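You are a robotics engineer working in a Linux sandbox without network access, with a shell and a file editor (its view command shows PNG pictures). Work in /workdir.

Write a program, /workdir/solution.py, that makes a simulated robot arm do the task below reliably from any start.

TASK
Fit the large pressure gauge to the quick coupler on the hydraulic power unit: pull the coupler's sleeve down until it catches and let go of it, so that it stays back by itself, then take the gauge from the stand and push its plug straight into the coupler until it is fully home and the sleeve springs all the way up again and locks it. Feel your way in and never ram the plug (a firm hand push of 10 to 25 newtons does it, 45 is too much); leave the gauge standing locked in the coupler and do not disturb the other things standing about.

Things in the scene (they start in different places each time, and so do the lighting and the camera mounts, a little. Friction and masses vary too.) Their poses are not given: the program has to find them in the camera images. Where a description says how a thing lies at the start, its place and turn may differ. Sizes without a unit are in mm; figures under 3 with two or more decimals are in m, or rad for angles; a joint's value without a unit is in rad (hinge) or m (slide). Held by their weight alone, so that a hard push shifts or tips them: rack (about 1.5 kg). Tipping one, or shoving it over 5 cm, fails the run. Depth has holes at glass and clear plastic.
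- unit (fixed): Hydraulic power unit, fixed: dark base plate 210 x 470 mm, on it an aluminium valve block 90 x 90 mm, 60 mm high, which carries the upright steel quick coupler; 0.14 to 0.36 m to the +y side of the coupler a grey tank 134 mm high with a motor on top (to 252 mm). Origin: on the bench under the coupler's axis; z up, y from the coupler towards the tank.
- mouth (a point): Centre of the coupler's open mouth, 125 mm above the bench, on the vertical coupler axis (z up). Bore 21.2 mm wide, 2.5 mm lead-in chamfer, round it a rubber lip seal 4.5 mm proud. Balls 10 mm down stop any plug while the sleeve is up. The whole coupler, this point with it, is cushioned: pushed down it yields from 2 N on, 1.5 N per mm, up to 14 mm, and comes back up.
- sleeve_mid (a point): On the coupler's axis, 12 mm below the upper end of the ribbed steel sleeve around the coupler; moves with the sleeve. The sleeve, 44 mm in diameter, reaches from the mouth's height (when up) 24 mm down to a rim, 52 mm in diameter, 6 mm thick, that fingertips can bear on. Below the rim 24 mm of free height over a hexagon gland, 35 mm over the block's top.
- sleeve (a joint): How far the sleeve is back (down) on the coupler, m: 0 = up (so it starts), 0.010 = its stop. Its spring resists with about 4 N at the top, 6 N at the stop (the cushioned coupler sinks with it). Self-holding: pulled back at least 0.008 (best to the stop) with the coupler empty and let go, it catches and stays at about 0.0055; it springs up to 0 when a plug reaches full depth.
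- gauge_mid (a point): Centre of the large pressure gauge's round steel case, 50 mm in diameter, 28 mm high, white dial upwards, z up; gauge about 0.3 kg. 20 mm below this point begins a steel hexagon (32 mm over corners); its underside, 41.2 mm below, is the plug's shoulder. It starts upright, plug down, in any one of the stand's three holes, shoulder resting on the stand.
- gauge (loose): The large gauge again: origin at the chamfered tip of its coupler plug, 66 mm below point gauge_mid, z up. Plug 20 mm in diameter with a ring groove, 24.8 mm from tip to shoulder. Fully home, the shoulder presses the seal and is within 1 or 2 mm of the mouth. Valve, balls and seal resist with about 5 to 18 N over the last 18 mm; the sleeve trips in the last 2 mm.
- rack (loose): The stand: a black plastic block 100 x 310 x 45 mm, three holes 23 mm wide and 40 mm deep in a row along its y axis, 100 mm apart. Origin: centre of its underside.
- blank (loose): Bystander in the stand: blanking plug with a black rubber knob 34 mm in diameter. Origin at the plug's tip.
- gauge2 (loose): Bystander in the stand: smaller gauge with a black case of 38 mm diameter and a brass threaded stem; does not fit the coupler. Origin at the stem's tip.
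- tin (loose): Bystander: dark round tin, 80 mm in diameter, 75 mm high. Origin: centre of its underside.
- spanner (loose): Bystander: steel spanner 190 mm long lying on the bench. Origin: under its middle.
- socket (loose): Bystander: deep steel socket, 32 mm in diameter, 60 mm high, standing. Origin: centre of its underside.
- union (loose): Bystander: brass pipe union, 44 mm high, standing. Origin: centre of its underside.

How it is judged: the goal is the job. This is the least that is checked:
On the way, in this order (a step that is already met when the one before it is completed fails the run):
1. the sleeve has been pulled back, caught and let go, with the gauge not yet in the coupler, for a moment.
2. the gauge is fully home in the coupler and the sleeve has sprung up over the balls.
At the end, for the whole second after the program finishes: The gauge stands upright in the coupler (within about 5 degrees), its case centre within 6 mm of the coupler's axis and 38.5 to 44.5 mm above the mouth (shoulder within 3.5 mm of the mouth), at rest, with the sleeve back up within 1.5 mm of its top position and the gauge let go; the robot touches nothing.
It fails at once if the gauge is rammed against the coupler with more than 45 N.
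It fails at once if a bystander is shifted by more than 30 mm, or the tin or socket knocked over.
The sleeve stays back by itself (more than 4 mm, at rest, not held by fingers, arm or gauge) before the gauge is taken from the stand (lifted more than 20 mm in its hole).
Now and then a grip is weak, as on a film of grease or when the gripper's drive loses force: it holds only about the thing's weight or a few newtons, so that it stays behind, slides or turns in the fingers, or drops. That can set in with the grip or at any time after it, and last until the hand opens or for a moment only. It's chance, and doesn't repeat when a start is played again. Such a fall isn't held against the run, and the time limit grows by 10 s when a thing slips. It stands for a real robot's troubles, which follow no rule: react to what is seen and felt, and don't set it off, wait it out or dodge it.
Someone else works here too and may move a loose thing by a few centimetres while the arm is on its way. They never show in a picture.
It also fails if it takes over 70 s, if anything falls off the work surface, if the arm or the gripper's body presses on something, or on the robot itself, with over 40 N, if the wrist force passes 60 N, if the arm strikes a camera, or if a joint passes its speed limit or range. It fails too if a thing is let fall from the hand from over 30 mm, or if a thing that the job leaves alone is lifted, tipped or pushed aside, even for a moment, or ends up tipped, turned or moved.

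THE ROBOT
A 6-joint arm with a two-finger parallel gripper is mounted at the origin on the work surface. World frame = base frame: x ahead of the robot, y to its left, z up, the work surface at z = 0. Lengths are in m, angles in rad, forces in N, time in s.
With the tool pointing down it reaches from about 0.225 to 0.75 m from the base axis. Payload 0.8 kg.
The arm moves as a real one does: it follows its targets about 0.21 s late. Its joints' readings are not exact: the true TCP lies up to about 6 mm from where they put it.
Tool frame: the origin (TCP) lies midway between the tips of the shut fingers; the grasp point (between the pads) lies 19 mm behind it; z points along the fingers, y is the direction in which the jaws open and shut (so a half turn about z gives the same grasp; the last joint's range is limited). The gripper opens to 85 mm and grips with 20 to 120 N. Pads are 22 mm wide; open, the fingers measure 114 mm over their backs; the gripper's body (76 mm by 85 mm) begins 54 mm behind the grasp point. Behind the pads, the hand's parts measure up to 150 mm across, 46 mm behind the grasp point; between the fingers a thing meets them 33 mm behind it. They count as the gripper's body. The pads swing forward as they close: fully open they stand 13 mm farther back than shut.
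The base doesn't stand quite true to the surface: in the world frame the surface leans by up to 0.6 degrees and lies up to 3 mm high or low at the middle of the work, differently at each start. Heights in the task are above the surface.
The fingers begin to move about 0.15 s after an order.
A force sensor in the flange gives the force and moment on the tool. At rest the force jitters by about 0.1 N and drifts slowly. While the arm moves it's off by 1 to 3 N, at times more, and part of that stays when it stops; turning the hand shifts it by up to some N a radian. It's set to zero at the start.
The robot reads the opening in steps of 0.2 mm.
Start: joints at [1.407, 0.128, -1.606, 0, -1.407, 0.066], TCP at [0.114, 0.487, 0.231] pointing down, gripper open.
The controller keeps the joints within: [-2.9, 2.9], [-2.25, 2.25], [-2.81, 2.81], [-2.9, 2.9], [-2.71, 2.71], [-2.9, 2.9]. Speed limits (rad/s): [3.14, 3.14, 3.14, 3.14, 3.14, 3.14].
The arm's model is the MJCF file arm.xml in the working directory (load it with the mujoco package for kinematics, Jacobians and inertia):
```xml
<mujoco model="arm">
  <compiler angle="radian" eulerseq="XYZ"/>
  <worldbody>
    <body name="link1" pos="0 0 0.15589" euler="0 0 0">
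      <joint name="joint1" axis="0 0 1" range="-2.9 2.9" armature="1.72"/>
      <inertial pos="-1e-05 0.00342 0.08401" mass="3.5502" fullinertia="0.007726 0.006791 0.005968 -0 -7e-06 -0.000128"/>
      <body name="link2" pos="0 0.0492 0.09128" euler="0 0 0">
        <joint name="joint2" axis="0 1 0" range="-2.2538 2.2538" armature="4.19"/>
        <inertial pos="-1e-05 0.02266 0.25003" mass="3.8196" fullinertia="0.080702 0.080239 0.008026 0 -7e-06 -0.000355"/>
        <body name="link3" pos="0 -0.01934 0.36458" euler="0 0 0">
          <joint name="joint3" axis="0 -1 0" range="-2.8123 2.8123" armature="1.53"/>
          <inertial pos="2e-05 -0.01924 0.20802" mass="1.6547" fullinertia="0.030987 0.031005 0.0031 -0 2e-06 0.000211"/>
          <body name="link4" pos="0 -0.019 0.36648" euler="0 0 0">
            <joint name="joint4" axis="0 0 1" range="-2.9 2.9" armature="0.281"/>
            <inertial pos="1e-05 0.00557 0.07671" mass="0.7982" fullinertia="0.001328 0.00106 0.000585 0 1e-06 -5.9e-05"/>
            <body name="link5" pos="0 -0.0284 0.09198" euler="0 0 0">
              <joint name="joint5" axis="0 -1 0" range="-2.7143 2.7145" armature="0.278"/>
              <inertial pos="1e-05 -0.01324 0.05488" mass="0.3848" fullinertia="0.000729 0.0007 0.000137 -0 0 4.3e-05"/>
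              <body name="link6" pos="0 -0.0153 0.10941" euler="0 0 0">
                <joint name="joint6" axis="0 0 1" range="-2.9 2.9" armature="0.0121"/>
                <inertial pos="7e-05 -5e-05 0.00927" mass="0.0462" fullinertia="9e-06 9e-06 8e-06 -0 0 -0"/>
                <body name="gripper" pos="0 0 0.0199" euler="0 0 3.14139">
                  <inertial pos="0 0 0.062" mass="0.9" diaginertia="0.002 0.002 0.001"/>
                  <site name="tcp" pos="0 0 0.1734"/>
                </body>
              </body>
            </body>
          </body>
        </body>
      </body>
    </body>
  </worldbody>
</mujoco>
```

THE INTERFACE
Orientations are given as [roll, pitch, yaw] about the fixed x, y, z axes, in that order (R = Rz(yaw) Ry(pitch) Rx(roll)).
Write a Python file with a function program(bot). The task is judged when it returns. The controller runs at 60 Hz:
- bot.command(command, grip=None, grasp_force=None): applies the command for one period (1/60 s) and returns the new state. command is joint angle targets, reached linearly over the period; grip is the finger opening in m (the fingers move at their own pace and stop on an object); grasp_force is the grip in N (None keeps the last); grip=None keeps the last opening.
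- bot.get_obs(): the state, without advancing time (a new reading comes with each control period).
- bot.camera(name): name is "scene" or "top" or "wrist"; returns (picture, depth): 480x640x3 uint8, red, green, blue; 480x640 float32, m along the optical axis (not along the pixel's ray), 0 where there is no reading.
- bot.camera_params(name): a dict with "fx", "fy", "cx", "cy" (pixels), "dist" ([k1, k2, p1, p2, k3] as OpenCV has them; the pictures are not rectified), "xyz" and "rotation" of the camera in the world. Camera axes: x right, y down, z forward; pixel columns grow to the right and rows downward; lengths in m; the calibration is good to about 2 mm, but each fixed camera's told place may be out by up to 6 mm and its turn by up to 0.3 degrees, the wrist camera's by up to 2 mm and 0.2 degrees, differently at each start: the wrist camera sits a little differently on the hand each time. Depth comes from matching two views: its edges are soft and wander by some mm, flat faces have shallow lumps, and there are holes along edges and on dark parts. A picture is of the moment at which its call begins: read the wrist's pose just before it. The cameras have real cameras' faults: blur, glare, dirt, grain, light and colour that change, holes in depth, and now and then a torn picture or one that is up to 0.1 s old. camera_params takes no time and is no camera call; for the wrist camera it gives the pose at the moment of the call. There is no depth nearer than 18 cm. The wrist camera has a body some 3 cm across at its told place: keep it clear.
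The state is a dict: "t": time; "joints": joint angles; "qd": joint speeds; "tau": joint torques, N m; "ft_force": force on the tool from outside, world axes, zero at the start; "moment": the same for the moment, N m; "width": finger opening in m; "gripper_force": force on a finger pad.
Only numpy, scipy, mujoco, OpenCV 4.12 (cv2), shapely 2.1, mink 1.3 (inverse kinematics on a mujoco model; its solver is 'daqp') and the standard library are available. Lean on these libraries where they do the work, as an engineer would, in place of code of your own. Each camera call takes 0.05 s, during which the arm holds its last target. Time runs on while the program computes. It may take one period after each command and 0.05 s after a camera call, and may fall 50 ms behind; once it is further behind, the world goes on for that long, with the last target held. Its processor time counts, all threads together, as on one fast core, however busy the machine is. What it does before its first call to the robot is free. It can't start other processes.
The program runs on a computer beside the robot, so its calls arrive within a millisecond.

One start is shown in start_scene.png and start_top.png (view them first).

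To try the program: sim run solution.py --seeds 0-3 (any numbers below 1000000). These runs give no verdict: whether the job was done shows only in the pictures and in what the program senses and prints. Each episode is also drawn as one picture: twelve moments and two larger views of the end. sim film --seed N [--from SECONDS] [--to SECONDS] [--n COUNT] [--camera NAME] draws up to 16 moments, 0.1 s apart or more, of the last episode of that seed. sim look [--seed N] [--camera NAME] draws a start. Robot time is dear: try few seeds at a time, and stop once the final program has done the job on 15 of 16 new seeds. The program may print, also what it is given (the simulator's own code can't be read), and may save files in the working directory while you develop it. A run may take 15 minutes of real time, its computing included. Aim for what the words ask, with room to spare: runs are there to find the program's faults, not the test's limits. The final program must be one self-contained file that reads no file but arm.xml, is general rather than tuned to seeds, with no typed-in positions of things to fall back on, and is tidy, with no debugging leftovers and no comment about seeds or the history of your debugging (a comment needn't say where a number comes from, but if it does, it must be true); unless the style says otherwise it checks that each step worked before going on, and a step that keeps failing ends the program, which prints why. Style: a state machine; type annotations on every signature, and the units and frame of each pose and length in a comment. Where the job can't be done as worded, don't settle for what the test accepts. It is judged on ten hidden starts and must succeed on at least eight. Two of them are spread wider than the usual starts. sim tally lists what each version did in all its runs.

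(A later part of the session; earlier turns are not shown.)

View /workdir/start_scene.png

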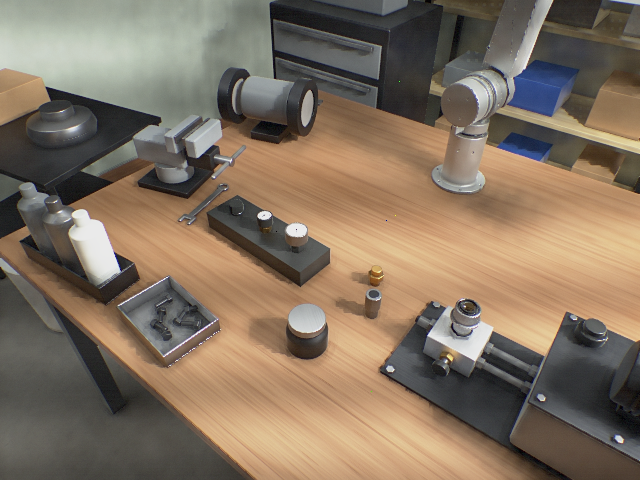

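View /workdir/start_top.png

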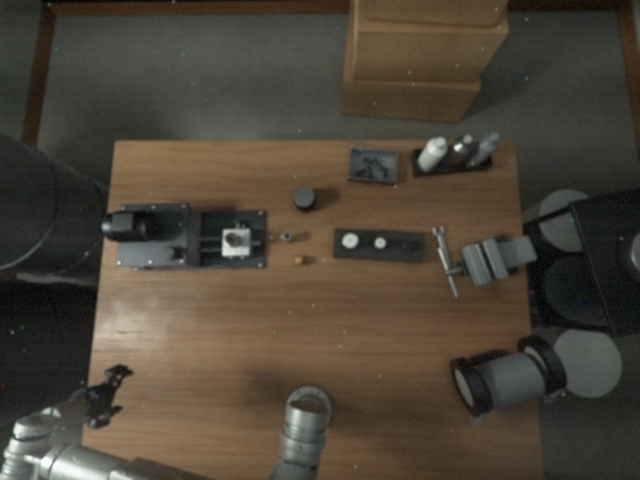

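```bash
cd /workdir; cat > solution.py <<'E'
"""Fit the large pressure gauge to the quick coupler of the hydraulic power unit.

The fixed cameras find the unit and the stand roughly, the wrist camera measures coupler and
gauge closely, and every contact is made under force control. `Job` is the state machine.

Units: m, rad, N, s. Frames:
  world  the robot's base frame, z up; positions are in it unless a comment says otherwise
  tool   origin at the TCP, z along the fingers, y along the jaws, x towards the wrist camera
  gauge  origin at the centre of the case, z out of the dial
"""
from __future__ import annotations

from collections import Counter
from dataclasses import dataclass, replace
from enum import Enum, auto
from itertools import product
from typing import Any, Callable, Sequence

import cv2
import mink
import mujoco
import numpy as np
import shapely
from scipy import ndimage
from scipy.interpolate import BPoly
from scipy.optimize import least_squares, minimize
from scipy.spatial.transform import Rotation

Array = np.ndarray
DT = 1 / 60  # s, control period
UP = np.array([0.0, 0.0, 1.0])  # world

# Sizes of the parts, m.
SLEEVE_RADIUS = 0.022
CASE_RADIUS = 0.025
DIAL_ABOVE_CENTRE = 0.014  # along gauge z
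TIP_BELOW_CENTRE = 0.066  # along gauge -z
PLUG_LENGTH = 0.0248
HOLE_PITCH = 0.100  # along the stand's y
MOUTH_HEIGHT = 0.125  # above the bench
STORED_DIAL_HEIGHT = 0.100  # above the bench, gauge in the stand

# The hand, m.
OPEN = 0.085  # finger opening
PALM_TRAVEL = 0.017  # the most that a slipping gauge can ride up between the fingers
VIEW_SPOT = np.array([0.020, -0.012, 0.065])  # tool: where the wrist camera sees a thing best
# Boxes round the open fingers, knuckles, body and camera: (low corner, high corner), tool.
# They reach far back so that they also cover the way in.
HAND_BOXES = np.array([[[-0.013, -0.058, -0.300], [0.013, 0.058, -0.003]],
                       [[-0.020, -0.075, -0.300], [0.020, 0.075, -0.050]],
                       [[-0.043, -0.043, -0.300], [0.043, 0.043, -0.073]],
                       [[0.045, -0.037, -0.300], [0.089, 0.007, -0.121]]])

# Forces, N.
SLEEVE_GRIP, GAUGE_GRIP = 20.0, 80.0
SLEEVE_PULL = 11.0
PLUG_PUSHES = (21.0, 25.0)  # first try, later tries
TUG = 3.0
CYLINDER_GAP = 0.010  # m: fingers further than this from a part's diameter are not holding it

CRUISE_HEIGHT = 0.29  # m, world z of the TCP that clears the unit's motor
MAX_VISITS = 5  # times that any one state may be entered


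class Abort(Exception):
    """The job cannot go on; the message says why."""


class State(Enum):
    SURVEY = auto()
    MEASURE_COUPLER = auto()
    PULL_SLEEVE = auto()
    CHECK_SLEEVE = auto()
    LOCATE_GAUGE = auto()
    GRASP = auto()
    LIFT = auto()
    CARRY = auto()
    ALIGN = auto()
    INSERT = auto()
    RELEASE = auto()
    VERIFY = auto()
    SEARCH = auto()
    DONE = auto()


# ---------------------------------------------------------------- poses


def turn(heading: float, lean: float) -> Array:
    """Rotation that leans z by `lean` (rad) towards the world bearing `heading` (rad)."""
    return Rotation.from_euler("ZY", [heading, lean]).as_matrix()


@dataclass(frozen=True)
class Pose:
    """A hand pose with the jaws' direction level."""

    xyz: Array  # m, world: the TCP
    heading: float  # rad, world bearing of tool x; not wrapped, so it also says which way round
    lean: float = 0.0  # rad: the wrist leans this far from the vertical, towards the heading

    @property
    def rotation(self) -> Array:
        """Tool axes in the world."""
        return turn(self.heading, self.lean) * [1.0, -1.0, -1.0]

    def shifted(self, offset: Array) -> Pose:
        """The same pose moved by `offset` (m, world)."""
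        return replace(self, xyz=self.xyz + offset)

    def placing(self, spot: Array, point: Array) -> Pose:
        """The pose, turned like this one, that puts `spot` (m, tool) on `point` (m, world)."""
        return replace(self, xyz=point - self.rotation @ spot)

    def at_least(self, height: float) -> Pose:
        """The same pose, raised to `height` (m, world z) if it is lower."""
        return self.shifted(UP * max(0.0, height - self.xyz[2]))


@dataclass(frozen=True)
class Gauge:
    """Where the gauge is, in the frame named where it is used."""

    centre: Array  # m, centre of the case
    axes: Array  # gauge axes as columns

    @property
    def dial(self) -> Array:
        """Centre of the dial, m."""
        return self.centre + DIAL_ABOVE_CENTRE * self.axes[:, 2]

    @property
    def tip(self) -> Array:
        """Tip of the plug, m."""
        return self.centre - TIP_BELOW_CENTRE * self.axes[:, 2]

    @property
    def tilt(self) -> float:
        """Angle between the gauge's axis and the frame's z, rad."""
        return float(np.arccos(np.clip(self.axes[2, 2], -1.0, 1.0)))

    @property
    def bearing(self) -> float:
        """Bearing towards which the dial's end leans, rad."""
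        return float(np.arctan2(self.axes[1, 2], self.axes[0, 2]))

    def moved(self, rotation: Array, offset: Array) -> Gauge:
        """The gauge rotated about the frame's origin, then moved by `offset` (m)."""
        return Gauge(rotation @ self.centre + offset, rotation @ self.axes)


# ---------------------------------------------------------------- motion


class Arm:
    """Cartesian moves and force-controlled strokes on top of the joint interface."""

    def __init__(self, bot: Any) -> None:
        self.model = mujoco.MjModel.from_xml_path("arm.xml")
        self.target = mink.Configuration(self.model)
        self.scratch = mink.Configuration(self.model)
        self.task = mink.FrameTask("tcp", "site", position_cost=1.0, orientation_cost=0.3)
        self.limits = [mink.ConfigurationLimit(self.model, min_distance_from_limits=0.03)]
        self.bot = bot
        self.obs = bot.get_obs()
        self.target.update(self.obs["joints"])
        xyz, rotation = self.tcp()
        self.pose = Pose(xyz, float(np.arctan2(rotation[1, 0], rotation[0, 0])))  # last order
        self.opening = OPEN  # m
        self.grip = SLEEVE_GRIP  # N

    def tcp(self) -> tuple[Array, Array]:
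        """The TCP's position (m, world) and the tool axes, from the joint readings."""
        self.scratch.update(self.obs["joints"])
        frame = self.scratch.get_transform_frame_to_world("tcp", "site")
        return frame.translation(), frame.rotation().as_matrix()

    def solve(self, joints: mink.Configuration, pose: Pose, rounds: int) -> None:
        """Bring `joints` towards `pose` by inverse kinematics."""
        self.task.set_target(mink.SE3.from_rotation_and_translation(
            mink.SO3.from_matrix(pose.rotation), pose.xyz))
        for _ in range(rounds):
            change = mink.solve_ik(joints, [self.task], 1.0, "daqp", 1e-6, limits=self.limits)
            joints.integrate_inplace(change, 1.0)

    def path(self, poses: Sequence[Pose]) -> Callable[[float], Pose]:
        """Bezier curve from the present pose, with `poses` as its further control points."""
        points = np.array([[*p.xyz, p.heading, p.lean] for p in (self.pose, *poses)])
        curve = BPoly(points[:, None, :], [0.0, 1.0])

        def pose_at(share: float) -> Pose:
            values = curve(share)
            return Pose(values[:3], values[3], values[4])

        return pose_at

    def joint_rate(self, poses: Sequence[Pose]) -> float:
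        """Steepest joint motion along a path, rad per whole path; inf if it can't be followed."""
        pose_at, pieces, rate = self.path(poses), 16, 0.0
        self.scratch.update(self.target.q)
        for share in np.linspace(0.0, 1.0, pieces + 1)[1:]:
            before = self.scratch.q
            self.solve(self.scratch, pose_at(share), 3)
            off_course = np.linalg.norm(self.task.compute_error(self.scratch)) > 0.002
            if off_course or abs(self.scratch.q[4]) < 0.25:  # rad, the wrist's singularity
                return np.inf
            rate = max(rate, pieces * np.abs(self.scratch.q - before).max())
        return rate

    def step(self, pose: Pose) -> None:
        """Order `pose` for one control period."""
        self.pose = pose
        self.solve(self.target, pose, 2)
        self.obs = self.bot.command(self.target.q, self.opening, self.grip)

    def wait(self, seconds: float) -> None:
        """Hold the pose."""
        for _ in range(round(seconds / DT)):
            self.step(self.pose)

    def settle(self) -> None:
        """Wait until the arm has stood long enough for even a late picture to be right."""
        self.wait(0.25)
        for _ in range(45):
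            if np.abs(self.obs["qd"]).max() < 0.01:  # rad/s
                break
            self.step(self.pose)
        self.wait(0.1)

    def move(self, *poses: Pose, speed: float = 0.55,
             stop: Callable[[], bool] | None = None) -> bool:
        """Follow a smooth path at a peak `speed` (m/s); False if `stop` cut it short."""
        rate = self.joint_rate(poses)
        if not np.isfinite(rate):
            raise Abort(f"the arm cannot reach {poses[-1].xyz.round(3)}")
        pose_at = self.path(poses)
        samples = np.array([pose_at(share).xyz for share in np.linspace(0.0, 1.0, 9)])
        length = np.linalg.norm(np.diff(samples, axis=0), axis=1).sum()  # m
        # The quintic's peak rate is 1.875 times its mean; joints stay under 2.2 rad/s.
        seconds = max(0.3, 1.875 * length / speed, 1.875 * rate / 2.2, 2.0 * np.sqrt(length))
        for t in np.linspace(0.0, 1.0, round(seconds / DT) + 1)[1:]:
            self.step(pose_at(t ** 3 * (10 - 15 * t + 6 * t * t)))
            if stop is not None and stop():
                return False
        return True

    def approach(self, pose: Pose) -> bool:
        """Move straight to `pose`; on meeting anything go back and return False."""
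        start, rest = self.pose, self.obs["ft_force"].copy()
        if self.move(pose, speed=0.10,
                     stop=lambda: np.linalg.norm(self.obs["ft_force"] - rest) > 8.0):
            self.settle()
            return True
        self.step(replace(self.pose, xyz=self.tcp()[0]))
        self.move(start)
        return False

    def fingers(self, opening: float, grip: float) -> None:
        """Set the opening (m) and grip (N), and wait until the fingers stand."""
        self.opening, self.grip = opening, grip
        self.wait(0.25)
        for _ in range(15):
            before = self.obs["width"]
            self.wait(0.1)
            if abs(self.obs["width"] - before) < 0.0005:
                break

    def holds(self, radius: float) -> bool:
        """Whether the fingers stand on a cylinder of `radius` (m)."""
        return abs(self.obs["width"] - 2 * radius) < CYLINDER_GAP

    def tare(self) -> Array:
        """The force reading at rest (N, world)."""
        readings = []
        for _ in range(6):
            self.step(self.pose)
            readings.append(self.obs["ft_force"])
        return np.mean(readings, axis=0)

    def stroke(self, force: float, rest: Array, stop: Callable[[float], bool]) -> bool:
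        """Move along world z until the hand bears down with `force` (N over `rest`; < 0 pulls).

        The hand slows as the force builds and gives way sideways. Returns False if `stop`,
        which is given the present force, ends the stroke first, or if it takes too long.
        """
        load = self.obs["ft_force"] - rest  # N, world
        sense = np.sign(force - load[2])
        for _ in range(round(10.0 / DT)):
            load += 0.4 * (self.obs["ft_force"] - rest - load)
            missing = sense * (force - load[2])
            if missing <= 0.0:
                return True
            if stop(load[2]):
                return False
            side = np.sign(load[:2]) * np.maximum(np.abs(load[:2]) - 3.0, 0.0)
            velocity = np.append(np.clip(0.0005 * side, -0.004, 0.004),
                                 -sense * min(0.0025 + 0.0012 * missing, 0.015))  # m/s, world
            self.step(self.pose.shifted(velocity * DT))
        return False


def clearance(pose: Pose, obstacles: Array) -> float:
    """Least distance (m) from the open hand at `pose` to the `obstacles` (m, world)."""
    local = ((obstacles - pose.xyz) @ pose.rotation)[:, None, :]
    outside = np.maximum(np.maximum(HAND_BOXES[:, 0] - local, local - HAND_BOXES[:, 1]), 0.0)
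    distances = np.sort(np.linalg.norm(outside, axis=2).min(axis=1))
    return float(distances[2]) if len(distances) > 2 else np.inf  # two stray points don't count


# ---------------------------------------------------------------- pictures


@dataclass(frozen=True)
class Shot:
    """A picture with its depth and its camera."""

    picture: Array
    depth: Array  # m, along the optical axis
    matrix: Array  # intrinsics, pixels
    distortion: Array
    xyz: Array  # m, world: the camera
    rotation: Array  # camera axes in the world

    @staticmethod
    def take(bot: Any, name: str, error: Array) -> Shot:
        """Use camera `name`, whose told place is out by `error` (m, world)."""
        told = bot.camera_params(name)
        picture, depth = bot.camera(name)
        matrix = np.array([[told["fx"], 0, told["cx"]], [0, told["fy"], told["cy"]], [0, 0, 1.0]])
        return Shot(picture, depth, matrix, np.asarray(told["dist"], float), told["xyz"] - error,
                    Rotation.from_euler("xyz", told["rotation"]).as_matrix())

    def points(self, stride: int = 1) -> Array:
        """The depth readings of every `stride`-th row and column (m, world)."""
        rows, columns = np.nonzero(self.depth[::stride, ::stride])
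        pixels = np.column_stack([columns, rows]) * stride
        rays = cv2.undistortPoints(pixels[:, None].astype(np.float32), self.matrix, self.distortion)
        local = np.column_stack([rays[:, 0], np.ones(len(rays))])
        return local * self.depth[pixels[:, 1], pixels[:, 0], None] @ self.rotation.T + self.xyz

    def pixels(self, points: Array) -> Array:
        """Columns and rows at which `points` (m, world) appear."""
        local = (points - self.xyz) @ self.rotation
        return cv2.projectPoints(local, np.zeros(3), np.zeros(3), self.matrix,
                                 self.distortion)[0][:, 0]


def range_from(points: Array, centre: Array) -> Array:
    """Horizontal distances (m) of `points` from `centre`."""
    return np.hypot(points[:, 0] - centre[0], points[:, 1] - centre[1])


def fit_plane(points: Array, tolerances: Sequence[float]) -> Array:
    """(a, b, c) of z = a x + b y + c, refitted to the points within each tolerance (m) in turn."""
    design = np.column_stack([points[:, :2], np.ones(len(points))])
    plane = np.array([0.0, 0.0, np.median(points[:, 2])])
    for tolerance in tolerances:
        near = np.abs(design @ plane - points[:, 2]) < tolerance
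        plane = np.linalg.lstsq(design[near], points[near, 2], rcond=None)[0]
    return plane


# ---------------------------------------------------------------- the bench as a whole

CELL = 0.007  # m, side of a cell of the bench map
MAP_CORNER = np.array([0.12, -0.70])  # m, world x and y of the map's first cell
MAP_SHAPE = (110, 200)

# A template is a list of (lowest, highest, region): heights in m above the bench that are
# expected in a region of the thing's own x and y (m).
Template = list[tuple[float, float, Callable[[Array, Array], Array]]]
UNIT_TEMPLATE: Template = [
    (0.095, 0.145, lambda x, y: np.hypot(x, y) < 0.02),
    (0.045, 0.085, lambda x, y: (np.maximum(abs(x), abs(y)) < 0.043) & (np.hypot(x, y) > 0.034)),
    (-0.02, 0.045, lambda x, y: abs(np.maximum(abs(x), abs(y)) - 0.08) < 0.02),
    (0.110, 0.270, lambda x, y: (abs(x) < 0.08) & (abs(y - 0.185) < 0.035))]
STAND_TEMPLATE: Template = [
    (0.033, 0.057, lambda x, y: (abs(x) < 0.048) & (abs(y) < 0.153)
     & (np.hypot(x, (y + HOLE_PITCH / 2) % HOLE_PITCH - HOLE_PITCH / 2) > 0.03)),
    (-0.02, 0.025, lambda x, y: abs(np.maximum(abs(x) - 0.05, abs(y) - 0.155) - 0.018) < 0.011)]


def bench_points(shot: Shot) -> Array:
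    """The points over the work area (m): world x and y, and z above the bench."""
    points = shot.points(2)
    cells = (points[:, :2] - MAP_CORNER) / CELL
    points = points[((cells >= 0) & (cells < MAP_SHAPE)).all(axis=1) & (points[:, 2] > -0.03)]
    plane = fit_plane(points[points[:, 2] < 0.025][::5], (0.015, 0.008, 0.005))
    points[:, 2] -= points[:, :2] @ plane[:2] + plane[2]
    return points[points[:, 2] < 0.27]


def cells_of(points: Array) -> tuple[Array, Array]:
    """Indices of the map cells under `points` (m, world)."""
    cells = np.clip((points[:, :2] - MAP_CORNER) // CELL, 0, np.subtract(MAP_SHAPE, 1)).astype(int)
    return cells[:, 0], cells[:, 1]


def place_of(cells: Array) -> Array:
    """World x and y (m) of the middle of map cells."""
    return MAP_CORNER + (np.asarray(cells) + 0.5) * CELL


def height_map(points: Array) -> Array:
    """The highest of `points` in each cell (m above the bench); nan where there is none."""
    heights = np.full(MAP_SHAPE, np.nan)
    np.fmax.at(heights, cells_of(points), points[:, 2])
    return heights


def match(heights: Array, template: Template, bearings: Array) -> tuple[float, Array, float]:
    """Best fit of a template: score (1 at best), world x and y (m), and its turn (rad)."""
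    offsets = np.mgrid[-34:35, -34:35] * CELL
    votes = [np.where(np.isnan(heights), 0, np.where((heights > low) & (heights < high), 1, -1))
             .astype(np.float32) for low, high, _ in template]
    best = (-np.inf, np.zeros(2), 0.0)
    for bearing in bearings:
        x, y = np.tensordot(turn(-bearing, 0.0)[:2, :2], offsets, 1)
        masks = [region(x, y).astype(np.float32) for _, _, region in template]
        score = np.mean([cv2.filter2D(vote, -1, mask / mask.sum(), borderType=cv2.BORDER_CONSTANT)
                         for vote, mask in zip(votes, masks)], axis=0)
        if score.max() > best[0]:
            cell = np.unravel_index(score.argmax(), MAP_SHAPE)
            best = (float(score.max()), place_of(cell), float(bearing))
    return best


def newcomers(before: Array, after: Array) -> list[Array]:
    """Tops (m; world x and y, z above the bench) of gauge-sized things new in a height map."""
    risen = after - ndimage.maximum_filter(np.nan_to_num(before), 2) > 0.018
    labels, count = ndimage.label(ndimage.binary_opening(risen, np.ones((2, 2))))
    tops = []
    for label in range(1, count + 1):
        blob = labels == label
        if 12 <= blob.sum() <= 140:
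            top = np.percentile(after[blob], 90)
            crest = np.argwhere(blob & (after > top - 0.012))
            tops.append(np.append(place_of(crest.mean(axis=0)), top))
    return tops


# ---------------------------------------------------------------- close measurements


class Profile:
    """Signed distance to a solid of revolution, given its outline as (radius, z) in mm."""

    STEP = 0.0005  # m, spacing of the table
    REACH = 0.1  # m, extent of the table either way

    def __init__(self, outline: list[tuple[float, float]]) -> None:
        corners = np.array(outline) / 1000
        radius, z = np.mgrid[0:self.REACH:self.STEP, -self.REACH:self.REACH:self.STEP]
        inside = shapely.intersects_xy(shapely.Polygon(corners), radius, z)
        distance = shapely.distance(shapely.LineString(corners), shapely.points(radius, z))
        self.table = np.where(inside, -distance, distance)

    def distance(self, points: Array, origin: Array, axis: Array) -> Array:
        """Distances (m) of `points` from the solid at `origin` with `axis` (all world)."""
        z = (points - origin) @ axis
        radius = np.linalg.norm(points - origin - z[:, None] * axis, axis=1)
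        return ndimage.map_coordinates(self.table, np.array([radius, z + self.REACH]) / self.STEP,
                                       order=1, mode="nearest")


GAUGE_PROFILE = Profile([(0, 14), (25, 14), (25, -14), (12, -14), (12, -20), (15, -20),
                         (15, -41.2), (10, -41.2), (10, -66), (0, -66)])  # gauge frame
CAUGHT_COUPLER_PROFILE = Profile([(0, -10), (10.6, -10), (10.6, -2.5), (13.5, 4.5), (15, 4.5),
                                  (15.5, -5.5), (22, -5.5), (22, -29.5), (26, -29.5), (26, -35.5),
                                  (18, -35.5), (18, -64), (45, -64), (45, -90),
                                  (0, -90)])  # origin at the mouth


def fit_outline(points: Array, radius: float) -> Array | None:
    """Centre (m, x and y) of the circle of `radius` (m) that bounds `points`, if one does."""
    centre = (points[:, :2].min(axis=0) + points[:, :2].max(axis=0)) / 2
    for _ in range(2):
        offsets = points[:, :2] - centre
        sectors = (np.arctan2(offsets[:, 1], offsets[:, 0]) * 24 / np.pi).astype(int) % 48
        outermost = ndimage.maximum_position(np.hypot(*offsets.T), sectors, np.unique(sectors))
        edge = points[np.ravel(outermost)]
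        fit = least_squares(lambda x: range_from(edge, x) - x[2], [*centre, radius],
                            loss="cauchy", f_scale=0.0004)
        centre = fit.x[:2]
    is_round = np.sum(np.abs(fit.fun) < 0.001) >= 26 and abs(fit.x[2] - radius) < 0.0018
    return centre if is_round else None


def blobs(points: Array) -> list[Array]:
    """`points` (m, world) split into groups that are apart as seen from above."""
    if len(points) == 0:
        return []
    cells = tuple(((points[:, :2] - points[:, :2].min(axis=0)) // 0.002).astype(int).T)
    filled = np.zeros(np.max(cells, axis=1) + 1, bool)
    filled[cells] = True
    labels = ndimage.label(filled, np.ones((3, 3)))[0][cells]
    return [points[labels == label] for label in np.nonzero(np.bincount(labels) > 200)[0]]


def find_mouth(points: Array, near: Array) -> Array | None:
    """The mouth (m, world) from a view of the coupler from above with its sleeve up."""
    points = points[(range_from(points, near) < 0.05) & (np.abs(points[:, 2] - near[2]) < 0.025)]
    if len(points) < 500:
        return None
    top = points[points[:, 2] > np.percentile(points[:, 2], 92) - 0.008]
    centre = fit_outline(top, SLEEVE_RADIUS)
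    if centre is None:
        return None
    return np.append(centre, np.median(top[range_from(top, centre) > SLEEVE_RADIUS - 0.003, 2]))


def refit_mouth(points: Array, near: Array) -> Array | None:
    """The mouth (m, world) from a slanting view of the coupler with its sleeve caught."""
    points = points[(range_from(points, near) < 0.04) & (np.abs(points[:, 2] - near[2] + 0.03) < 0.04)]
    if len(points) < 1000:
        return None
    points, mouth = points[::len(points) // 1000], near
    for scale in (0.003, 0.0007):  # m
        fit = least_squares(lambda x: CAUGHT_COUPLER_PROFILE.distance(points, x, UP), mouth,
                            loss="cauchy", f_scale=scale)
        mouth = fit.x
    return mouth if np.mean(np.abs(fit.fun) < 0.0015) > 0.6 else None


def rim_height(points: Array, mouth: Array) -> Array | None:
    """Height (m) of the sleeve's rim above the valve block."""
    radius, below = range_from(points, mouth), mouth[2] - points[:, 2]
    rim = points[(radius > 0.0232) & (radius < 0.0252) & (below > 0.017) & (below < 0.036), 2]
    block = points[(radius > 0.032) & (radius < 0.042) & (below > 0.055) & (below < 0.075), 2]
    if len(rim) < 25 or len(block) < 100:
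        return None
    return np.median(rim) - np.median(block)


def find_standing_gauge(points: Array, near: Array) -> Gauge | None:
    """The gauge (world), dial up, with its dial within 9 cm of `near` (m, world)."""
    points = points[(range_from(points, near) < 0.115) & (points[:, 2] > near[2] - 0.02)]
    for blob in sorted(blobs(points), key=lambda b: range_from(b, near).mean()):
        plane = fit_plane(blob, (0.008, 0.003, 0.0015))
        tilt = np.arctan(np.hypot(plane[0], plane[1]))
        axes = turn(np.arctan2(-plane[1], -plane[0]), tilt)
        face = blob[np.abs(blob[:, :2] @ plane[:2] + plane[2] - blob[:, 2]) < 0.004] @ axes
        centre = fit_outline(face, CASE_RADIUS) if len(face) > 200 and tilt < 0.45 else None
        if centre is not None:
            dial = axes @ np.append(centre, np.median(face[:, 2]))
            axes = axes if tilt > 0.06 else np.eye(3)  # less is the depth's own unevenness
            return Gauge(dial - DIAL_ABOVE_CENTRE * axes[:, 2], axes)
    return None


def find_lying_gauge(points: Array, guesses: list[Gauge]) -> Gauge | None:
    """The gauge (world) on its side, refined from the most fitting of `guesses` (world)."""
    near = guesses[0].centre
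    points = points[(range_from(points, near) < 0.085) & (points[:, 2] > near[2] - 0.014)]
    if len(points) < 1000:
        return None
    share = len(points) // 600  # pixels that each kept point stands for
    points = points[::share]

    def misfit(x: Array) -> Array:
        axis = [np.sin(x[4]) * np.cos(x[3]), np.sin(x[4]) * np.sin(x[3]), np.cos(x[4])]
        return GAUGE_PROFILE.distance(points, x[:3], np.array(axis))

    def refine(x: Array, scale: float) -> Any:
        return least_squares(misfit, x, loss="arctan", f_scale=scale, max_nfev=15,
                             x_scale=[1, 1, 1, 30, 30])

    rough = [refine(np.array([*g.centre, g.bearing, g.tilt]), 0.005) for g in guesses]
    fit = min((refine(f.x, 0.0012) for f in sorted(rough, key=lambda f: f.cost)[:3]),
              key=lambda f: f.cost)
    gauge = Gauge(fit.x[:3], turn(fit.x[3], fit.x[4]))
    along = (points - gauge.centre) @ gauge.axes[:, 2]
    on_gauge = np.abs(fit.fun) < 0.0015
    case, stem = np.sum(on_gauge & (along > -0.015)), np.sum(on_gauge & (along < -0.02))
    inside = np.sum(fit.fun < -0.003)
    return gauge if case * share > 1200 and stem > 0.15 * case and inside < 0.1 * case else None


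class Dial:
    """The dial's markings, by which the gauge is followed when it is too near for depth."""

    GRID = np.array([(x, y, DIAL_ABOVE_CENTRE) for x, y in product(np.arange(-0.02, 0.02, 0.0008), repeat=2)
                     if np.hypot(x, y) < 0.02])  # m, gauge

    def __init__(self, shot: Shot, gauge: Gauge) -> None:
        """Learn the markings from a `shot` of the gauge at a known place (world)."""
        self.markings = self.read(shot, self.ink(shot), gauge)

    @staticmethod
    def ink(shot: Shot) -> Array:
        """How much darker each pixel is than its surroundings, whatever the light."""
        grey = cv2.GaussianBlur(shot.picture.mean(axis=2, dtype=np.float32), (0, 0), 1.0)
        paper = cv2.morphologyEx(grey, cv2.MORPH_CLOSE, np.ones((21, 21), np.uint8))
        return cv2.GaussianBlur((paper - grey) / (paper + 15.0), (0, 0), 2.5)

    def read(self, shot: Shot, ink: Array, gauge: Gauge) -> Array:
        """The normalised ink over the dial of a gauge (world)."""
        pixels = shot.pixels(self.GRID @ gauge.axes.T + gauge.centre)
        values = ndimage.map_coordinates(ink, pixels.T[::-1], order=1)
        return (values - values.mean()) / (values.std() + 1e-6)

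    def follow(self, shot: Shot, gauge: Gauge, jaws: Array, search: bool) -> tuple[Gauge, float]:
        """Where the gauge (world) has got to between pads whose normal is `jaws` (world).

        Also returns the likeness of the markings there, 1 at best. Without `search`, only
        a few mm about `gauge` are tried.
        """
        ink, across = self.ink(shot), np.cross(jaws, gauge.axes[:, 2])

        def slipped(x: Array) -> Gauge:  # x: mm along the axis, mm across it, degrees about jaws
            axes = Rotation.from_rotvec(np.radians(x[2]) * jaws).as_matrix() @ gauge.axes
            dial = gauge.dial + (x[0] * gauge.axes[:, 2] + x[1] * across) / 1000
            return Gauge(dial - DIAL_ABOVE_CENTRE * axes[:, 2], axes)

        def unlikeness(x: Array) -> float:
            return -float(np.mean(self.markings * self.read(shot, ink, slipped(x))))

        start = np.zeros(3)
        if search:
            start = np.array(min(product(np.arange(-30, 17, 2.0), np.arange(-6, 7, 2.0), [0.0]),
                                 key=unlikeness))
        fit = minimize(unlikeness, start, method="Nelder-Mead", options={
            "initial_simplex": start + np.vstack([np.zeros(3), np.diag([1.5, 1.0, 3.0])]),
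            "xatol": 0.1, "fatol": 0.001, "maxfev": 120})
        return slipped(fit.x), -fit.fun


# ---------------------------------------------------------------- the job


class Job:
    """The state machine: each state is a method that checks its work and names the next."""

    def __init__(self, bot: Any) -> None:
        self.bot = bot
        self.arm = Arm(bot)
        self.visits: Counter[State] = Counter()
        self.camera_error = np.zeros(3)  # m, tool: error of the wrist camera's told place
        self.bench = np.zeros(MAP_SHAPE)  # m above the bench: the height map at the start
        self.tall = np.zeros((0, 3))  # m, world: points of the tall things standing about
        self.room = np.zeros(MAP_SHAPE)  # m: each cell's distance from the nearest bystander
        self.mouth = np.zeros(3)  # m, world
        self.rim_up = 0.0  # m above the valve block: the rim with the sleeve up
        self.sighting = np.zeros(3)  # m, world: where the top of the gauge is expected
        self.fallen = False  # whether the gauge may be lying on its side
        self.gauge = Gauge(np.zeros(3), np.eye(3))  # world: as last seen out of the hand
        self.grasp_pose = self.arm.pose
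        self.held = self.gauge  # tool: the gauge in the hand
        self.dial: Dial | None = None
        self.aim = np.zeros(3)  # m, world: the mouth as seen from the inserting hand
        self.misses = 0  # times the plug has come down beside the bore

    def run(self) -> None:
        """Step through the states until the job is done or one of them keeps failing."""
        state = State.SURVEY
        try:
            while state is not State.DONE:
                self.visits[state] += 1
                if self.visits[state] > MAX_VISITS:
                    raise Abort(f"this step has been tried {MAX_VISITS} times")
                state = getattr(self, state.name.lower())()
            self.say("done: the gauge stands locked in the coupler")
        except Abort as reason:
            self.say(f"giving up in {state.name}: {reason}")

    def say(self, text: str) -> None:
        """Print `text` with the time."""
        print(f"[{self.arm.obs['t']:5.1f} s] {text}")

    def retry(self, state: State, reason: str) -> State:
        """Say what went wrong and go on with `state`."""
        self.say(f"{reason}; going to {state.name}")
        return state

    # Looking

    def shoot(self, name: str = "wrist") -> Shot:
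        """Take a picture, the wrist camera's with its place corrected."""
        error = self.arm.pose.rotation @ self.camera_error if name == "wrist" else np.zeros(3)
        return Shot.take(self.bot, name, error)

    def measure(self, find: Callable[[Array], Array | None]) -> Array | None:
        """What `find` makes of the wrist camera's points (m), once two pictures agree on it."""
        self.arm.settle()
        results: list[Array] = []
        for _ in range(5):
            result = find(self.shoot().points())
            if result is None:
                continue
            for earlier in results:
                if np.linalg.norm(result - earlier) < 0.001:
                    return (result + earlier) / 2
            results.append(result)
        return None

    def headings(self, heading: float) -> list[float]:
        """`heading` (rad, world) and its equivalents, the nearest to the hand's first."""
        return sorted(heading + 2 * np.pi * np.arange(-1, 2),
                      key=lambda h: abs(h - self.arm.pose.heading))[:2]

    def over(self, pose: Pose) -> list[Pose]:
        """Control points of a path to `pose` that rises over what is in between."""
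        start = self.arm.pose
        lift = min(0.5 * np.linalg.norm((pose.xyz - start.xyz)[:2]), 0.08)  # m
        height = min(max(start.xyz[2], pose.xyz[2]) + lift, CRUISE_HEIGHT)
        return [start.at_least(height), pose.at_least(height), pose]

    def see_gauge(self, guesses: list[Gauge]) -> tuple[Gauge, Shot] | None:
        """The gauge (world) standing at the sighting, or lying about like one of `guesses`."""
        self.arm.settle()
        for _ in range(3):
            shot = self.shoot()
            points = shot.points()
            gauge = find_standing_gauge(points, self.sighting)
            if gauge is None and guesses:
                gauge = find_lying_gauge(points, guesses)
            if gauge is not None:
                return gauge, shot
        return None

    # The gauge in the hand

    def carried(self) -> Gauge:
        """The held gauge in the world."""
        xyz, rotation = self.arm.tcp()
        return self.held.moved(rotation, xyz)

    def dropped(self) -> bool:
        """Whether the gauge has left the fingers."""
        return not self.arm.holds(CASE_RADIUS)

    def slip(self) -> float:
        """Update the gauge's place in the hand from its dial; how far (m) its tip has moved."""
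        xyz, rotation = self.arm.tcp()
        expected = self.carried()
        for search in (False, True, True):
            seen, likeness = self.dial.follow(self.shoot(), expected, rotation[:, 1], search)
            moved = float(np.linalg.norm(seen.dial - expected.dial))
            if likeness > 0.7 and moved < 0.001:
                return 0.0
            if likeness > 0.6 and search:
                self.held = seen.moved(rotation.T, -rotation.T @ xyz)
                return float(np.linalg.norm(seen.tip - expected.tip))
        self.say("the dial cannot be made out; going by feel")
        return 0.0

    def plug_depth(self, force: float) -> float:
        """How far (m) the plug is in the coupler, whose cushion yields to `force` (N)."""
        cushion = np.clip((force - 2.0) / 1500.0, 0.0, 0.014)
        return float(self.aim[2] - cushion - self.carried().tip[2])

    def upright_pose(self, heading: float, tip: Array) -> Pose:
        """The hand pose that holds the gauge upright with its tip at `tip` (m, world)."""
        axis = self.held.axes[:, 2]
        return Pose(tip, heading, float(np.arctan2(-axis[0], -axis[2]))).placing(self.held.tip, tip)

    def let_go(self) -> None:
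        """Open the hand and draw it back along the fingers."""
        self.arm.fingers(OPEN, GAUGE_GRIP)
        self.arm.move(self.arm.pose.shifted(-0.06 * self.arm.pose.rotation[:, 2]), speed=0.2)

    def plan_grasp(self, points: Array) -> Pose:
        """A reachable grasp of the case with room for the hand among `points` (m, world)."""
        gauge, hand = self.gauge, self.arm.pose
        obstacles = np.vstack([points, self.tall])
        obstacles = obstacles[range_from(obstacles, gauge.centre) < 0.25]
        obstacles = obstacles[GAUGE_PROFILE.distance(obstacles, gauge.centre, gauge.axes[:, 2]) > 0.008]
        if gauge.tilt == 0.0:
            turns = [(hand.heading + change, 0.0) for change in np.radians(np.arange(-90, 91, 15))]
        else:
            leans = [gauge.tilt] if gauge.tilt < 0.5 else np.radians([40, 30, 20, 10, 0])
            turns = list(product(self.headings(gauge.bearing), leans))
        spot = np.array([0.0, 0.0, -0.025 if gauge.tilt < 0.5 else -0.020])  # m, tool: the case
        options = [Pose(gauge.centre, *angles).placing(spot, gauge.centre) for angles in turns]
        rated = [(min(clearance(pose, obstacles), 0.015), pose) for pose in options]
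        rated.sort(key=lambda r: 0.002 * abs(r[1].heading - hand.heading) - 0.01 * r[1].lean - r[0])
        for room, pose in rated:
            view = pose.placing(VIEW_SPOT, gauge.dial)
            if room > 0.002 and np.isfinite(self.arm.joint_rate([view]) + self.arm.joint_rate([pose])):
                return pose
        raise Abort("the hand cannot get at the gauge where it is")

    def plan_carry(self) -> list[Pose]:
        """A path to above the coupler that keeps the gauge over free bench, in case it falls."""
        start, tip = self.arm.pose, self.mouth + 0.04 * UP
        options = []
        for change in np.radians(np.arange(-180, 181, 20)):
            end = self.upright_pose(start.heading + change, tip)
            if clearance(end, self.tall) > 0.015:
                options.append((abs(change), end))
        for _, end in sorted(options, key=lambda option: option[0]):
            paths = []
            for first, second in product((0.0, 0.12, 0.24, 0.36), repeat=2):  # m, towards the base
                path = [start.shifted(np.array([-first, 0.0, 0.0])).at_least(end.xyz[2]),
                        end.shifted(np.array([-second, 0.0, 0.0])), end]
                pose_at = self.arm.path(path)
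                track = np.array([pose_at(share).xyz for share in np.linspace(0.0, 1.0, 25)])
                lengths = np.linalg.norm(np.diff(track, axis=0), axis=1)
                hazard = 10.0 * np.exp(-(self.room[cells_of(track[1:])] / 0.08) ** 2)
                hazard += 10.0 * (np.hypot(track[1:, 0], track[1:, 1]) < 0.29)
                paths.append((lengths @ (1.0 + hazard), path))
            path = min(paths, key=lambda rated: rated[0])[1]
            for choice in (path, [start.at_least(end.xyz[2]), end]):
                if self.arm.joint_rate(choice) < 6.0 and abs(self.arm.scratch.q[5]) < 2.6:
                    return choice
        raise Abort("the arm cannot hold the gauge upright over the coupler")

    # States

    def survey(self) -> State:
        """Find the coupler and the tallest thing in the stand with the fixed cameras."""
        points = np.vstack([bench_points(self.shoot(name)) for name in ("top", "scene")])
        self.bench = height_map(points)
        unit_score, unit, _ = match(self.bench, UNIT_TEMPLATE, np.radians(np.arange(-180, 180, 15)))
        stand_score, stand, bearing = match(self.bench, STAND_TEMPLATE, np.radians(np.arange(-90, 90, 5)))
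        if unit_score < 0.6 or stand_score < 0.45:
            return self.retry(State.SURVEY, "the unit or the stand is not to be seen")
        along = turn(bearing, 0.0)[:2, 1]
        holes = [stand + index * HOLE_PITCH * along for index in (-1, 0, 1)]
        hole = max(holes, key=lambda h: np.sum((range_from(points, h) < 0.035)
                                               & (np.abs(points[:, 2] - STORED_DIAL_HEIGHT) < 0.009)))
        self.mouth = np.append(unit, MOUTH_HEIGHT)
        self.sighting = np.append(hole, STORED_DIAL_HEIGHT)

        solid = ndimage.median_filter(np.nan_to_num(self.bench), 3)
        cells = np.argwhere(solid > 0.025)
        things = np.column_stack([place_of(cells), solid[tuple(cells.T)]])
        things = things[range_from(things, hole) > 0.07]
        self.tall = things[things[:, 2] > 0.11]
        free = np.ones(MAP_SHAPE, bool)
        free[cells_of(things[range_from(things, unit) > 0.09])] = False
        self.room = ndimage.distance_transform_edt(free) * CELL
        return State.MEASURE_COUPLER

    def measure_coupler(self) -> State:
        """See the coupler from opposite sides: the mean is its place, the rest the camera's error."""
        outwards = float(np.arctan2(self.mouth[1], self.mouth[0]))
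        self.arm.move(self.arm.pose.at_least(CRUISE_HEIGHT))
        views, rims = [], []
        for heading in (outwards + np.pi / 2, outwards - np.pi / 2):
            pose = Pose(self.mouth, heading).placing(VIEW_SPOT, self.mouth)
            self.arm.move(*([pose] if views else [pose.at_least(CRUISE_HEIGHT)] * 3 + [pose]))
            mouth = self.measure(lambda points: find_mouth(points, self.mouth))
            rim = None if mouth is None else self.measure(lambda points: rim_height(points, mouth))
            if rim is None:
                return self.retry(State.MEASURE_COUPLER, "the coupler cannot be made out")
            self.mouth = mouth
            views.append(mouth)
            rims.append(rim)
        self.mouth, self.rim_up = np.mean(views, axis=0), float(np.mean(rims))
        self.camera_error = self.arm.pose.rotation.T @ (views[1] - self.mouth)
        return State.PULL_SLEEVE

    def pull_sleeve(self) -> State:
        """Take the sleeve just above its rim, pull it to its stop, ease off and let go."""
        arm, wide = self.arm, 2 * SLEEVE_RADIUS + 0.022  # m, finger opening
        above = replace(arm.pose, xyz=self.mouth + 0.012 * UP)
        arm.opening = wide
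        arm.move(above)
        if not arm.approach(above.shifted(-0.032 * UP)):
            self.camera_error = np.zeros(3)
            return self.retry(State.MEASURE_COUPLER, "the fingers met the coupler")
        start, rest = arm.pose.xyz[2], arm.tare()
        arm.fingers(SLEEVE_RADIUS, SLEEVE_GRIP)
        if arm.holds(SLEEVE_RADIUS):
            arm.stroke(SLEEVE_PULL, rest, lambda _: arm.tcp()[0][2] < start - 0.028)
            arm.move(arm.pose.shifted(0.005 * UP))
        arm.fingers(wide, SLEEVE_GRIP)
        arm.move(above, speed=0.2)
        arm.opening = OPEN
        return State.CHECK_SLEEVE

    def check_sleeve(self) -> State:
        """See that the sleeve stays back by itself."""
        self.arm.move(self.arm.pose.placing(VIEW_SPOT, self.mouth))
        rim = self.measure(lambda points: rim_height(points, self.mouth))
        if rim is None:
            return self.retry(State.CHECK_SLEEVE, "the sleeve cannot be made out")
        if self.rim_up - rim < 0.004:
            return self.retry(State.PULL_SLEEVE, "the sleeve has not caught")
        self.say(f"the sleeve stays {1000 * (self.rim_up - rim):.1f} mm back")
        return State.LOCATE_GAUGE

    def locate_gauge(self) -> State:
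        """Find the gauge from above, choose a grasp, and measure it from the way in."""
        arm = self.arm
        outwards = np.arctan2(self.sighting[1], self.sighting[0])
        heading = float(np.clip(arm.pose.heading, outwards - 1.6, outwards + 1.6))
        spot = VIEW_SPOT + [0.0, 0.0, 0.055]  # m, tool
        arm.move(*self.over(Pose(self.sighting, heading).placing(spot, self.sighting).at_least(0.2)))
        guesses = [Gauge(self.sighting - CASE_RADIUS * UP, turn(bearing, 1.3))
                   for bearing in np.radians(np.arange(0, 360, 45)) if self.fallen]
        seen = self.see_gauge(guesses)
        if seen is None:
            return self.retry(State.SEARCH, "the gauge is not where it was expected")
        self.gauge, shot = seen
        grasp = self.plan_grasp(shot.points(4))
        self.sighting = self.gauge.dial
        arm.move(grasp.placing(VIEW_SPOT, self.gauge.dial).at_least(self.gauge.centre[2] + 0.08))
        seen = self.see_gauge([self.gauge] if self.fallen else [])
        if seen is None or np.linalg.norm(seen[0].dial - self.gauge.dial) > 0.012:
            return self.retry(State.LOCATE_GAUGE, "the gauge has moved")
        gauge, shot = seen
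        if self.gauge.tilt > 0.0 and gauge.tilt > 0.0:
            spot = grasp.rotation.T @ (self.gauge.centre - grasp.xyz)
            heading = self.headings(gauge.bearing)[0]
            self.grasp_pose = replace(grasp, heading=heading).placing(spot, gauge.centre)
        else:
            self.grasp_pose = grasp.shifted(gauge.centre - self.gauge.centre)
        self.gauge, self.dial = gauge, Dial(shot, gauge)
        return State.GRASP

    def grasp(self) -> State:
        """Go down round the case, see that it is still there, and close the fingers on it."""
        arm, pose = self.arm, self.grasp_pose
        arm.move(pose.shifted(-0.05 * pose.rotation[:, 2]))
        if not arm.approach(pose):
            return self.retry(State.LOCATE_GAUGE, "the hand met something on its way to the gauge")
        seen, likeness = self.dial.follow(self.shoot(), self.gauge, pose.rotation[:, 1], False)
        in_place = likeness > 0.4 and np.linalg.norm(seen.dial - self.gauge.dial) < 0.005
        if not in_place and self.visits[State.GRASP] == 1:
            self.let_go()
            return self.retry(State.LOCATE_GAUGE, "the gauge seems to have moved")
        xyz, rotation = arm.tcp()
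        held = self.gauge.moved(rotation.T, -rotation.T @ xyz)
        self.held = replace(held, centre=held.centre * [1.0, 0.0, 1.0])  # the jaws centre it
        arm.fingers(CASE_RADIUS, GAUGE_GRIP)
        if self.dropped() or arm.obs["gripper_force"] < GAUGE_GRIP / 2:
            self.let_go()
            return self.retry(State.LOCATE_GAUGE, "the fingers have no firm hold")
        self.dial = Dial(self.shoot(), self.carried())
        in_coupler = range_from(self.gauge.tip[None], self.mouth)[0] < 0.012
        return State.ALIGN if in_coupler else State.LIFT

    def lift(self) -> State:
        """Raise the gauge a little and see that it comes along."""
        arm = self.arm
        arm.move(arm.pose.shifted(0.012 * UP), speed=0.06)
        arm.settle()
        if self.dropped() or self.slip() > 0.003:
            sunk = max(0.0, self.carried().centre[2] - self.gauge.centre[2])
            arm.move(arm.pose.shifted(-sunk * UP), speed=0.06)
            arm.settle()
            self.let_go()
            return self.retry(State.LOCATE_GAUGE, "the gauge slipped as it was lifted")
        return State.CARRY

    def carry(self) -> State:
        """Lift the gauge clear and bring it upright above the coupler."""
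        arm = self.arm
        clear = arm.pose.shifted(UP * (self.mouth[2] + 0.02 + TIP_BELOW_CENTRE - self.carried().centre[2]))
        if (arm.move(clear, speed=0.3, stop=self.dropped)
                and arm.move(*self.plan_carry(), speed=0.5, stop=self.dropped)):
            return State.ALIGN
        return self.retry(State.SEARCH, "the gauge has dropped")

    def align(self) -> State:
        """Allow for any slip, and put the plug on the coupler's axis."""
        arm, self.aim = self.arm, self.mouth
        if abs(arm.pose.lean) > 0.3:
            # The arm's errors differ in this posture, so the coupler is measured from it.
            above = arm.pose
            view = above.placing(np.array([0.025, -0.012, 0.13]), self.mouth)
            arm.move(view.at_least(above.xyz[2] - 0.015), speed=0.3)
            mouth = self.measure(lambda points: refit_mouth(points, self.mouth))
            self.aim = self.mouth if mouth is None else mouth
            arm.move(above, speed=0.3)
        arm.settle()
        if self.dropped():
            return self.retry(State.SEARCH, "the gauge has dropped")
        if (slip := self.slip()) > 0.0:
            self.say(f"the plug has slipped {1000 * slip:.1f} mm in the hand")
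        height = min(self.carried().tip[2] - self.aim[2], 0.010)  # m, tip above the mouth
        tip = self.aim + height * UP
        if self.misses:
            tip = tip + 0.004 * turn(self.misses * 2 * np.pi / 3, 0.0)[:, 0]
        pose = self.upright_pose(arm.pose.heading, tip)
        arm.move(pose.at_least(arm.pose.xyz[2]), pose, speed=0.1)
        arm.settle()
        return State.INSERT

    def insert(self) -> State:
        """Push the plug home by feel, then tug to find whether it is locked."""
        arm, rest = self.arm, self.arm.tare()
        push = PLUG_PUSHES[min(self.visits[State.INSERT] - self.misses, len(PLUG_PUSHES)) - 1]

        def astray(force: float) -> bool:
            depth = self.plug_depth(force)
            return (force > 9.0 and depth < 0.002) or depth > PLUG_LENGTH + PALM_TRAVEL

        arm.stroke(push, rest, lambda force: self.dropped() or astray(force))
        arm.wait(0.3)
        if self.dropped():
            return self.retry(State.RELEASE, "the gauge has left the fingers")
        if (slip := self.slip()) > 0.002:
            self.say(f"the plug has slipped {1000 * slip:.1f} mm in the hand")
        force = arm.obs["ft_force"][2] - rest[2]
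        depth = self.plug_depth(force)
        self.say(f"pushed with {force:.0f} N, plug {1000 * depth:.0f} mm in")
        if depth < 0.005:
            self.misses += 1
            arm.move(arm.pose.shifted(UP * (self.aim[2] + 0.012 - self.carried().tip[2])), speed=0.05)
            return self.retry(State.ALIGN, "the plug has missed the bore")
        if not arm.stroke(-TUG, rest, lambda force: self.plug_depth(force) < 0.015):
            arm.settle()
            self.slip()
            if self.plug_depth(0.0) < 0.017:
                arm.stroke(0.0, rest, lambda force: self.plug_depth(force) < 0.003)
                return self.retry(State.INSERT, "the plug is not locked")
        return State.RELEASE

    def release(self) -> State:
        """Let go and take the hand away."""
        self.let_go()
        return State.VERIFY

    def verify(self) -> State:
        """See that the gauge stands home in the coupler and that the sleeve is up."""
        home = self.mouth + UP * (TIP_BELOW_CENTRE + DIAL_ABOVE_CENTRE - PLUG_LENGTH)  # the dial
        outwards = np.arctan2(home[1], home[0])
        heading = float(np.clip(self.arm.pose.heading, outwards - 2.4, outwards + 2.4))
        self.sighting = home
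        self.arm.move(Pose(home, heading).placing(VIEW_SPOT + [-0.008, 0.0, 0.01], home))
        seen = self.see_gauge([])
        if seen is None:
            return self.retry(State.SEARCH, "the gauge is not in the coupler")
        rim = self.measure(lambda points: rim_height(points, self.mouth))
        proud = seen[0].dial[2] - home[2]  # m
        if proud > 0.005 or (rim is not None and self.rim_up - rim > 0.003):
            self.sighting = seen[0].dial
            return self.retry(State.LOCATE_GAUGE, "the gauge is not locked")
        if rim is None:
            return self.retry(State.VERIFY, "the sleeve cannot be made out")
        self.say(f"shoulder {1000 * proud:.1f} mm above the mouth, "
                 f"rim {1000 * (self.rim_up - rim):.1f} mm below where it started")
        return State.DONE

    def search(self) -> State:
        """Look for a gauge that has fallen or gone, by what is new on the bench."""
        arm = self.arm
        lost_at = arm.tcp()[0]
        arm.opening = OPEN
        arm.move(replace(arm.pose, lean=0.0).at_least(CRUISE_HEIGHT))
        arm.settle()
        points = np.vstack([bench_points(self.shoot(name)) for name in ("top", "scene", "wrist")])
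        tops = newcomers(self.bench, height_map(points[points[:, 2] < 0.215]))
        tops = sorted([*tops, self.sighting], key=lambda top: np.linalg.norm((top - lost_at)[:2]))
        self.sighting = tops[(self.visits[State.SEARCH] - 1) % len(tops)]
        self.fallen = True
        return State.LOCATE_GAUGE


def program(bot: Any) -> None:
    """Entry point."""
    Job(bot).run()
E
cat > mk.sh <<'E'
#!/bin/bash
# build a logging/fault-injecting copy: mk.sh [fault]
cd /workdir; (cat solution.py; echo "FAULT='$1'"; cat hook.py) > dev.py
E
chmod +x mk.sh
cat > hook.py <<'E'
import pickle, time, traceback
def program(bot):
    rec=dict(shots=[],log=[]);job=None;st={'s':None,'t0':0,'done':False,'k':np.random.default_rng().uniform()}
    class B:
        get_obs=staticmethod(bot.get_obs);camera_params=staticmethod(bot.camera_params);camera=staticmethod(bot.camera)
        def command(s,q,g,f):
            t=bot.get_obs()['t']-st['t0'];n=job.visits[State[st['s'].upper()]]
            if FAULT=='drop' and st['s']=='carry' and n==1:
                t1=1.7+1.8*st['k']
                if t1<t<t1+.35:g=.06
            if FAULT=='stay' and st['s']=='lift' and n==1:g=.051
            if FAULT=='push' and st['s']=='insert' and n==1 and job.plug_depth(0)>.006 or FAULT=='push' and st['s']=='insert' and n==1 and st['done']:g=.0505;st['done']=True
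            o=bot.command(q,g,f);rec['log'].append((st['s'],o['t'],*job.arm.pose.xyz,*o['ft_force'],o['width'],o['gripper_force']));return o
    job=Job(B());tl=[]
    def wrap(name):
        f=getattr(job,name)
        def g():
            st['s']=name;st['t0']=bot.get_obs()['t'];tl.append('%s@%.1f'%(name,st['t0']));return f()
        setattr(job,name,g)
    for s in State:
        if s is not State.DONE:wrap(s.name.lower())
    sh=job.shoot
    def shoot(name='wrist'):
        x=sh(name);rec['shots'].append((st['s'],name,dict(x.__dict__),job.arm.tcp(),job.held.__dict__,job.gauge.__dict__,job.sighting,job.mouth));return x
    job.shoot=shoot
    fo=Dial.follow
    def follow(s,shot,g,j,search):
        r,l=fo(s,shot,g,j,search);print('   follow',st['s'],search,'like %.2f dial'%l,((r.dial-g.dial)*1e3).round(1),'tip',((r.tip-g.tip)*1e3).round(1));return r,l
    Dial.follow=follow
    try:job.run()
    except Exception:print(traceback.format_exc())
    finally:
        print(' '.join(tl),'\nmouth',job.mouth.round(4),'aim',((job.aim-job.mouth)*1e3).round(1),'cam',(job.camera_error*1e3).round(1),'gauge',job.gauge.centre.round(3),round(job.gauge.tilt,2),round(job.gauge.bearing,2),'grasp',round(job.grasp_pose.heading,2),round(job.grasp_pose.lean,2))
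        rec['bench']=job.bench
        pickle.dump(rec,open('/workdir/data/r%s_%.2f_%.2f.pkl'%(FAULT,*job.mouth[:2]),'wb'))
E
./mk.sh; sim run dev.py --seeds 4-5
```

```text
seed 4: ran (45.98 s, 1.07 s of it while the program computed)
  peaks (forces smoothed over 0.04 s; joint_speed as a share of its limit): {'wrist_N': 19.41, 'joint_speed': 0.67}
  printed:
    [ 18.0 s] the sleeve stays 6.1 mm back
       follow grasp False like 0.86 dial [-3.7  0.1 -5.4] tip [-0.3  0.  -5.3]
    [ 24.9 s] the gauge seems to have moved; going to LOCATE_GAUGE
       follow grasp False like 0.87 dial [-3.7  0.1 -5.2] tip [ 0.5 -0.  -5.1]
       follow lift False like 1.00 dial [ 0.2 -0.   0.2] tip [ 0.2 -0.   0.2]
       follow align False like 0.92 dial [-0.2  0.  -0.7] tip [-1.2  0.  -0.6]
       follow insert False like 0.88 dial [-0.4  0.  -0.9] tip [-1.5  0.  -0.9]
       follow insert True like 0.88 dial [-0.4  0.  -0.9] tip [-1.4  0.  -0.9]
    [ 40.2 s] pushed with 22 N, plug 25 mm in
    [ 44.6 s] shoulder 0.9 mm above the mouth, rim 0.8 mm below where it started
    [ 44.6 s] done: the gauge stands locked in the coupler
    survey@0.0 measure_coupler@1.0 pull_sleeve@11.7 check_sleeve@17.0 locate_gauge@18.1 grasp@22.2 locate_gauge@24.9 grasp@27.0 lift@29.5 carry@30.3 align@34.0 insert@35.6 release@42.1 verify@43.2 
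    mouth [0.5711 0.3104 0.1284] aim [0. 0. 0.] cam [ 1.6 -0.5 -0.2] gauge [ 0.525 -0.263  0.09 ] 0.0 0.0 grasp -0.02 0.0
seed 5: ran (46.23 s, 1.19 s of it while the program computed)
  peaks (forces smoothed over 0.04 s; joint_speed as a share of its limit): {'wrist_N': 19.3, 'joint_speed': 0.67}
  printed:
    [ 18.2 s] the sleeve stays 6.2 mm back
       follow grasp False like 0.90 dial [-3.3  2.2 -5.1] tip [-3.4  2.3 -5.1]
    [ 25.1 s] the gauge seems to have moved; going to LOCATE_GAUGE
       follow grasp False like 0.92 dial [-4.3  1.5 -6.4] tip [-3.6  1.3 -6.4]
       follow lift False like 1.00 dial [ 0. -0.  0.] tip [ 0.3 -0.1  0. ]
       follow align False like 0.80 dial [ 0.2 -0.1  0.5] tip [ 0.3 -0.1  0.5]
       follow insert False like 0.79 dial [ 0.2 -0.1  0.5] tip [-0.5  0.2  0.5]
    [ 40.5 s] pushed with 22 N, plug 24 mm in
    [ 44.7 s] shoulder 1.1 mm above the mouth, rim -0.3 mm below where it started
    [ 44.7 s] done: the gauge stands locked in the coupler
    survey@0.0 measure_coupler@1.1 pull_sleeve@11.8 check_sleeve@17.2 locate_gauge@18.3 grasp@22.3 locate_gauge@25.1 grasp@27.4 lift@29.8 carry@30.6 align@34.5 insert@36.0 release@42.3 verify@43.4 
    mouth [0.5866 0.2826 0.1285] aim [0. 0. 0.] cam [ 2.5  0.1 -0.2] gauge [ 0.398 -0.374  0.084] 0.0 0.0 grasp -0.33 0.0
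seed 4 drawn, picture: /workdir/pics/film_14_4.png
seed 5 drawn, picture: /workdir/pics/film_14_5.png
2 run
```

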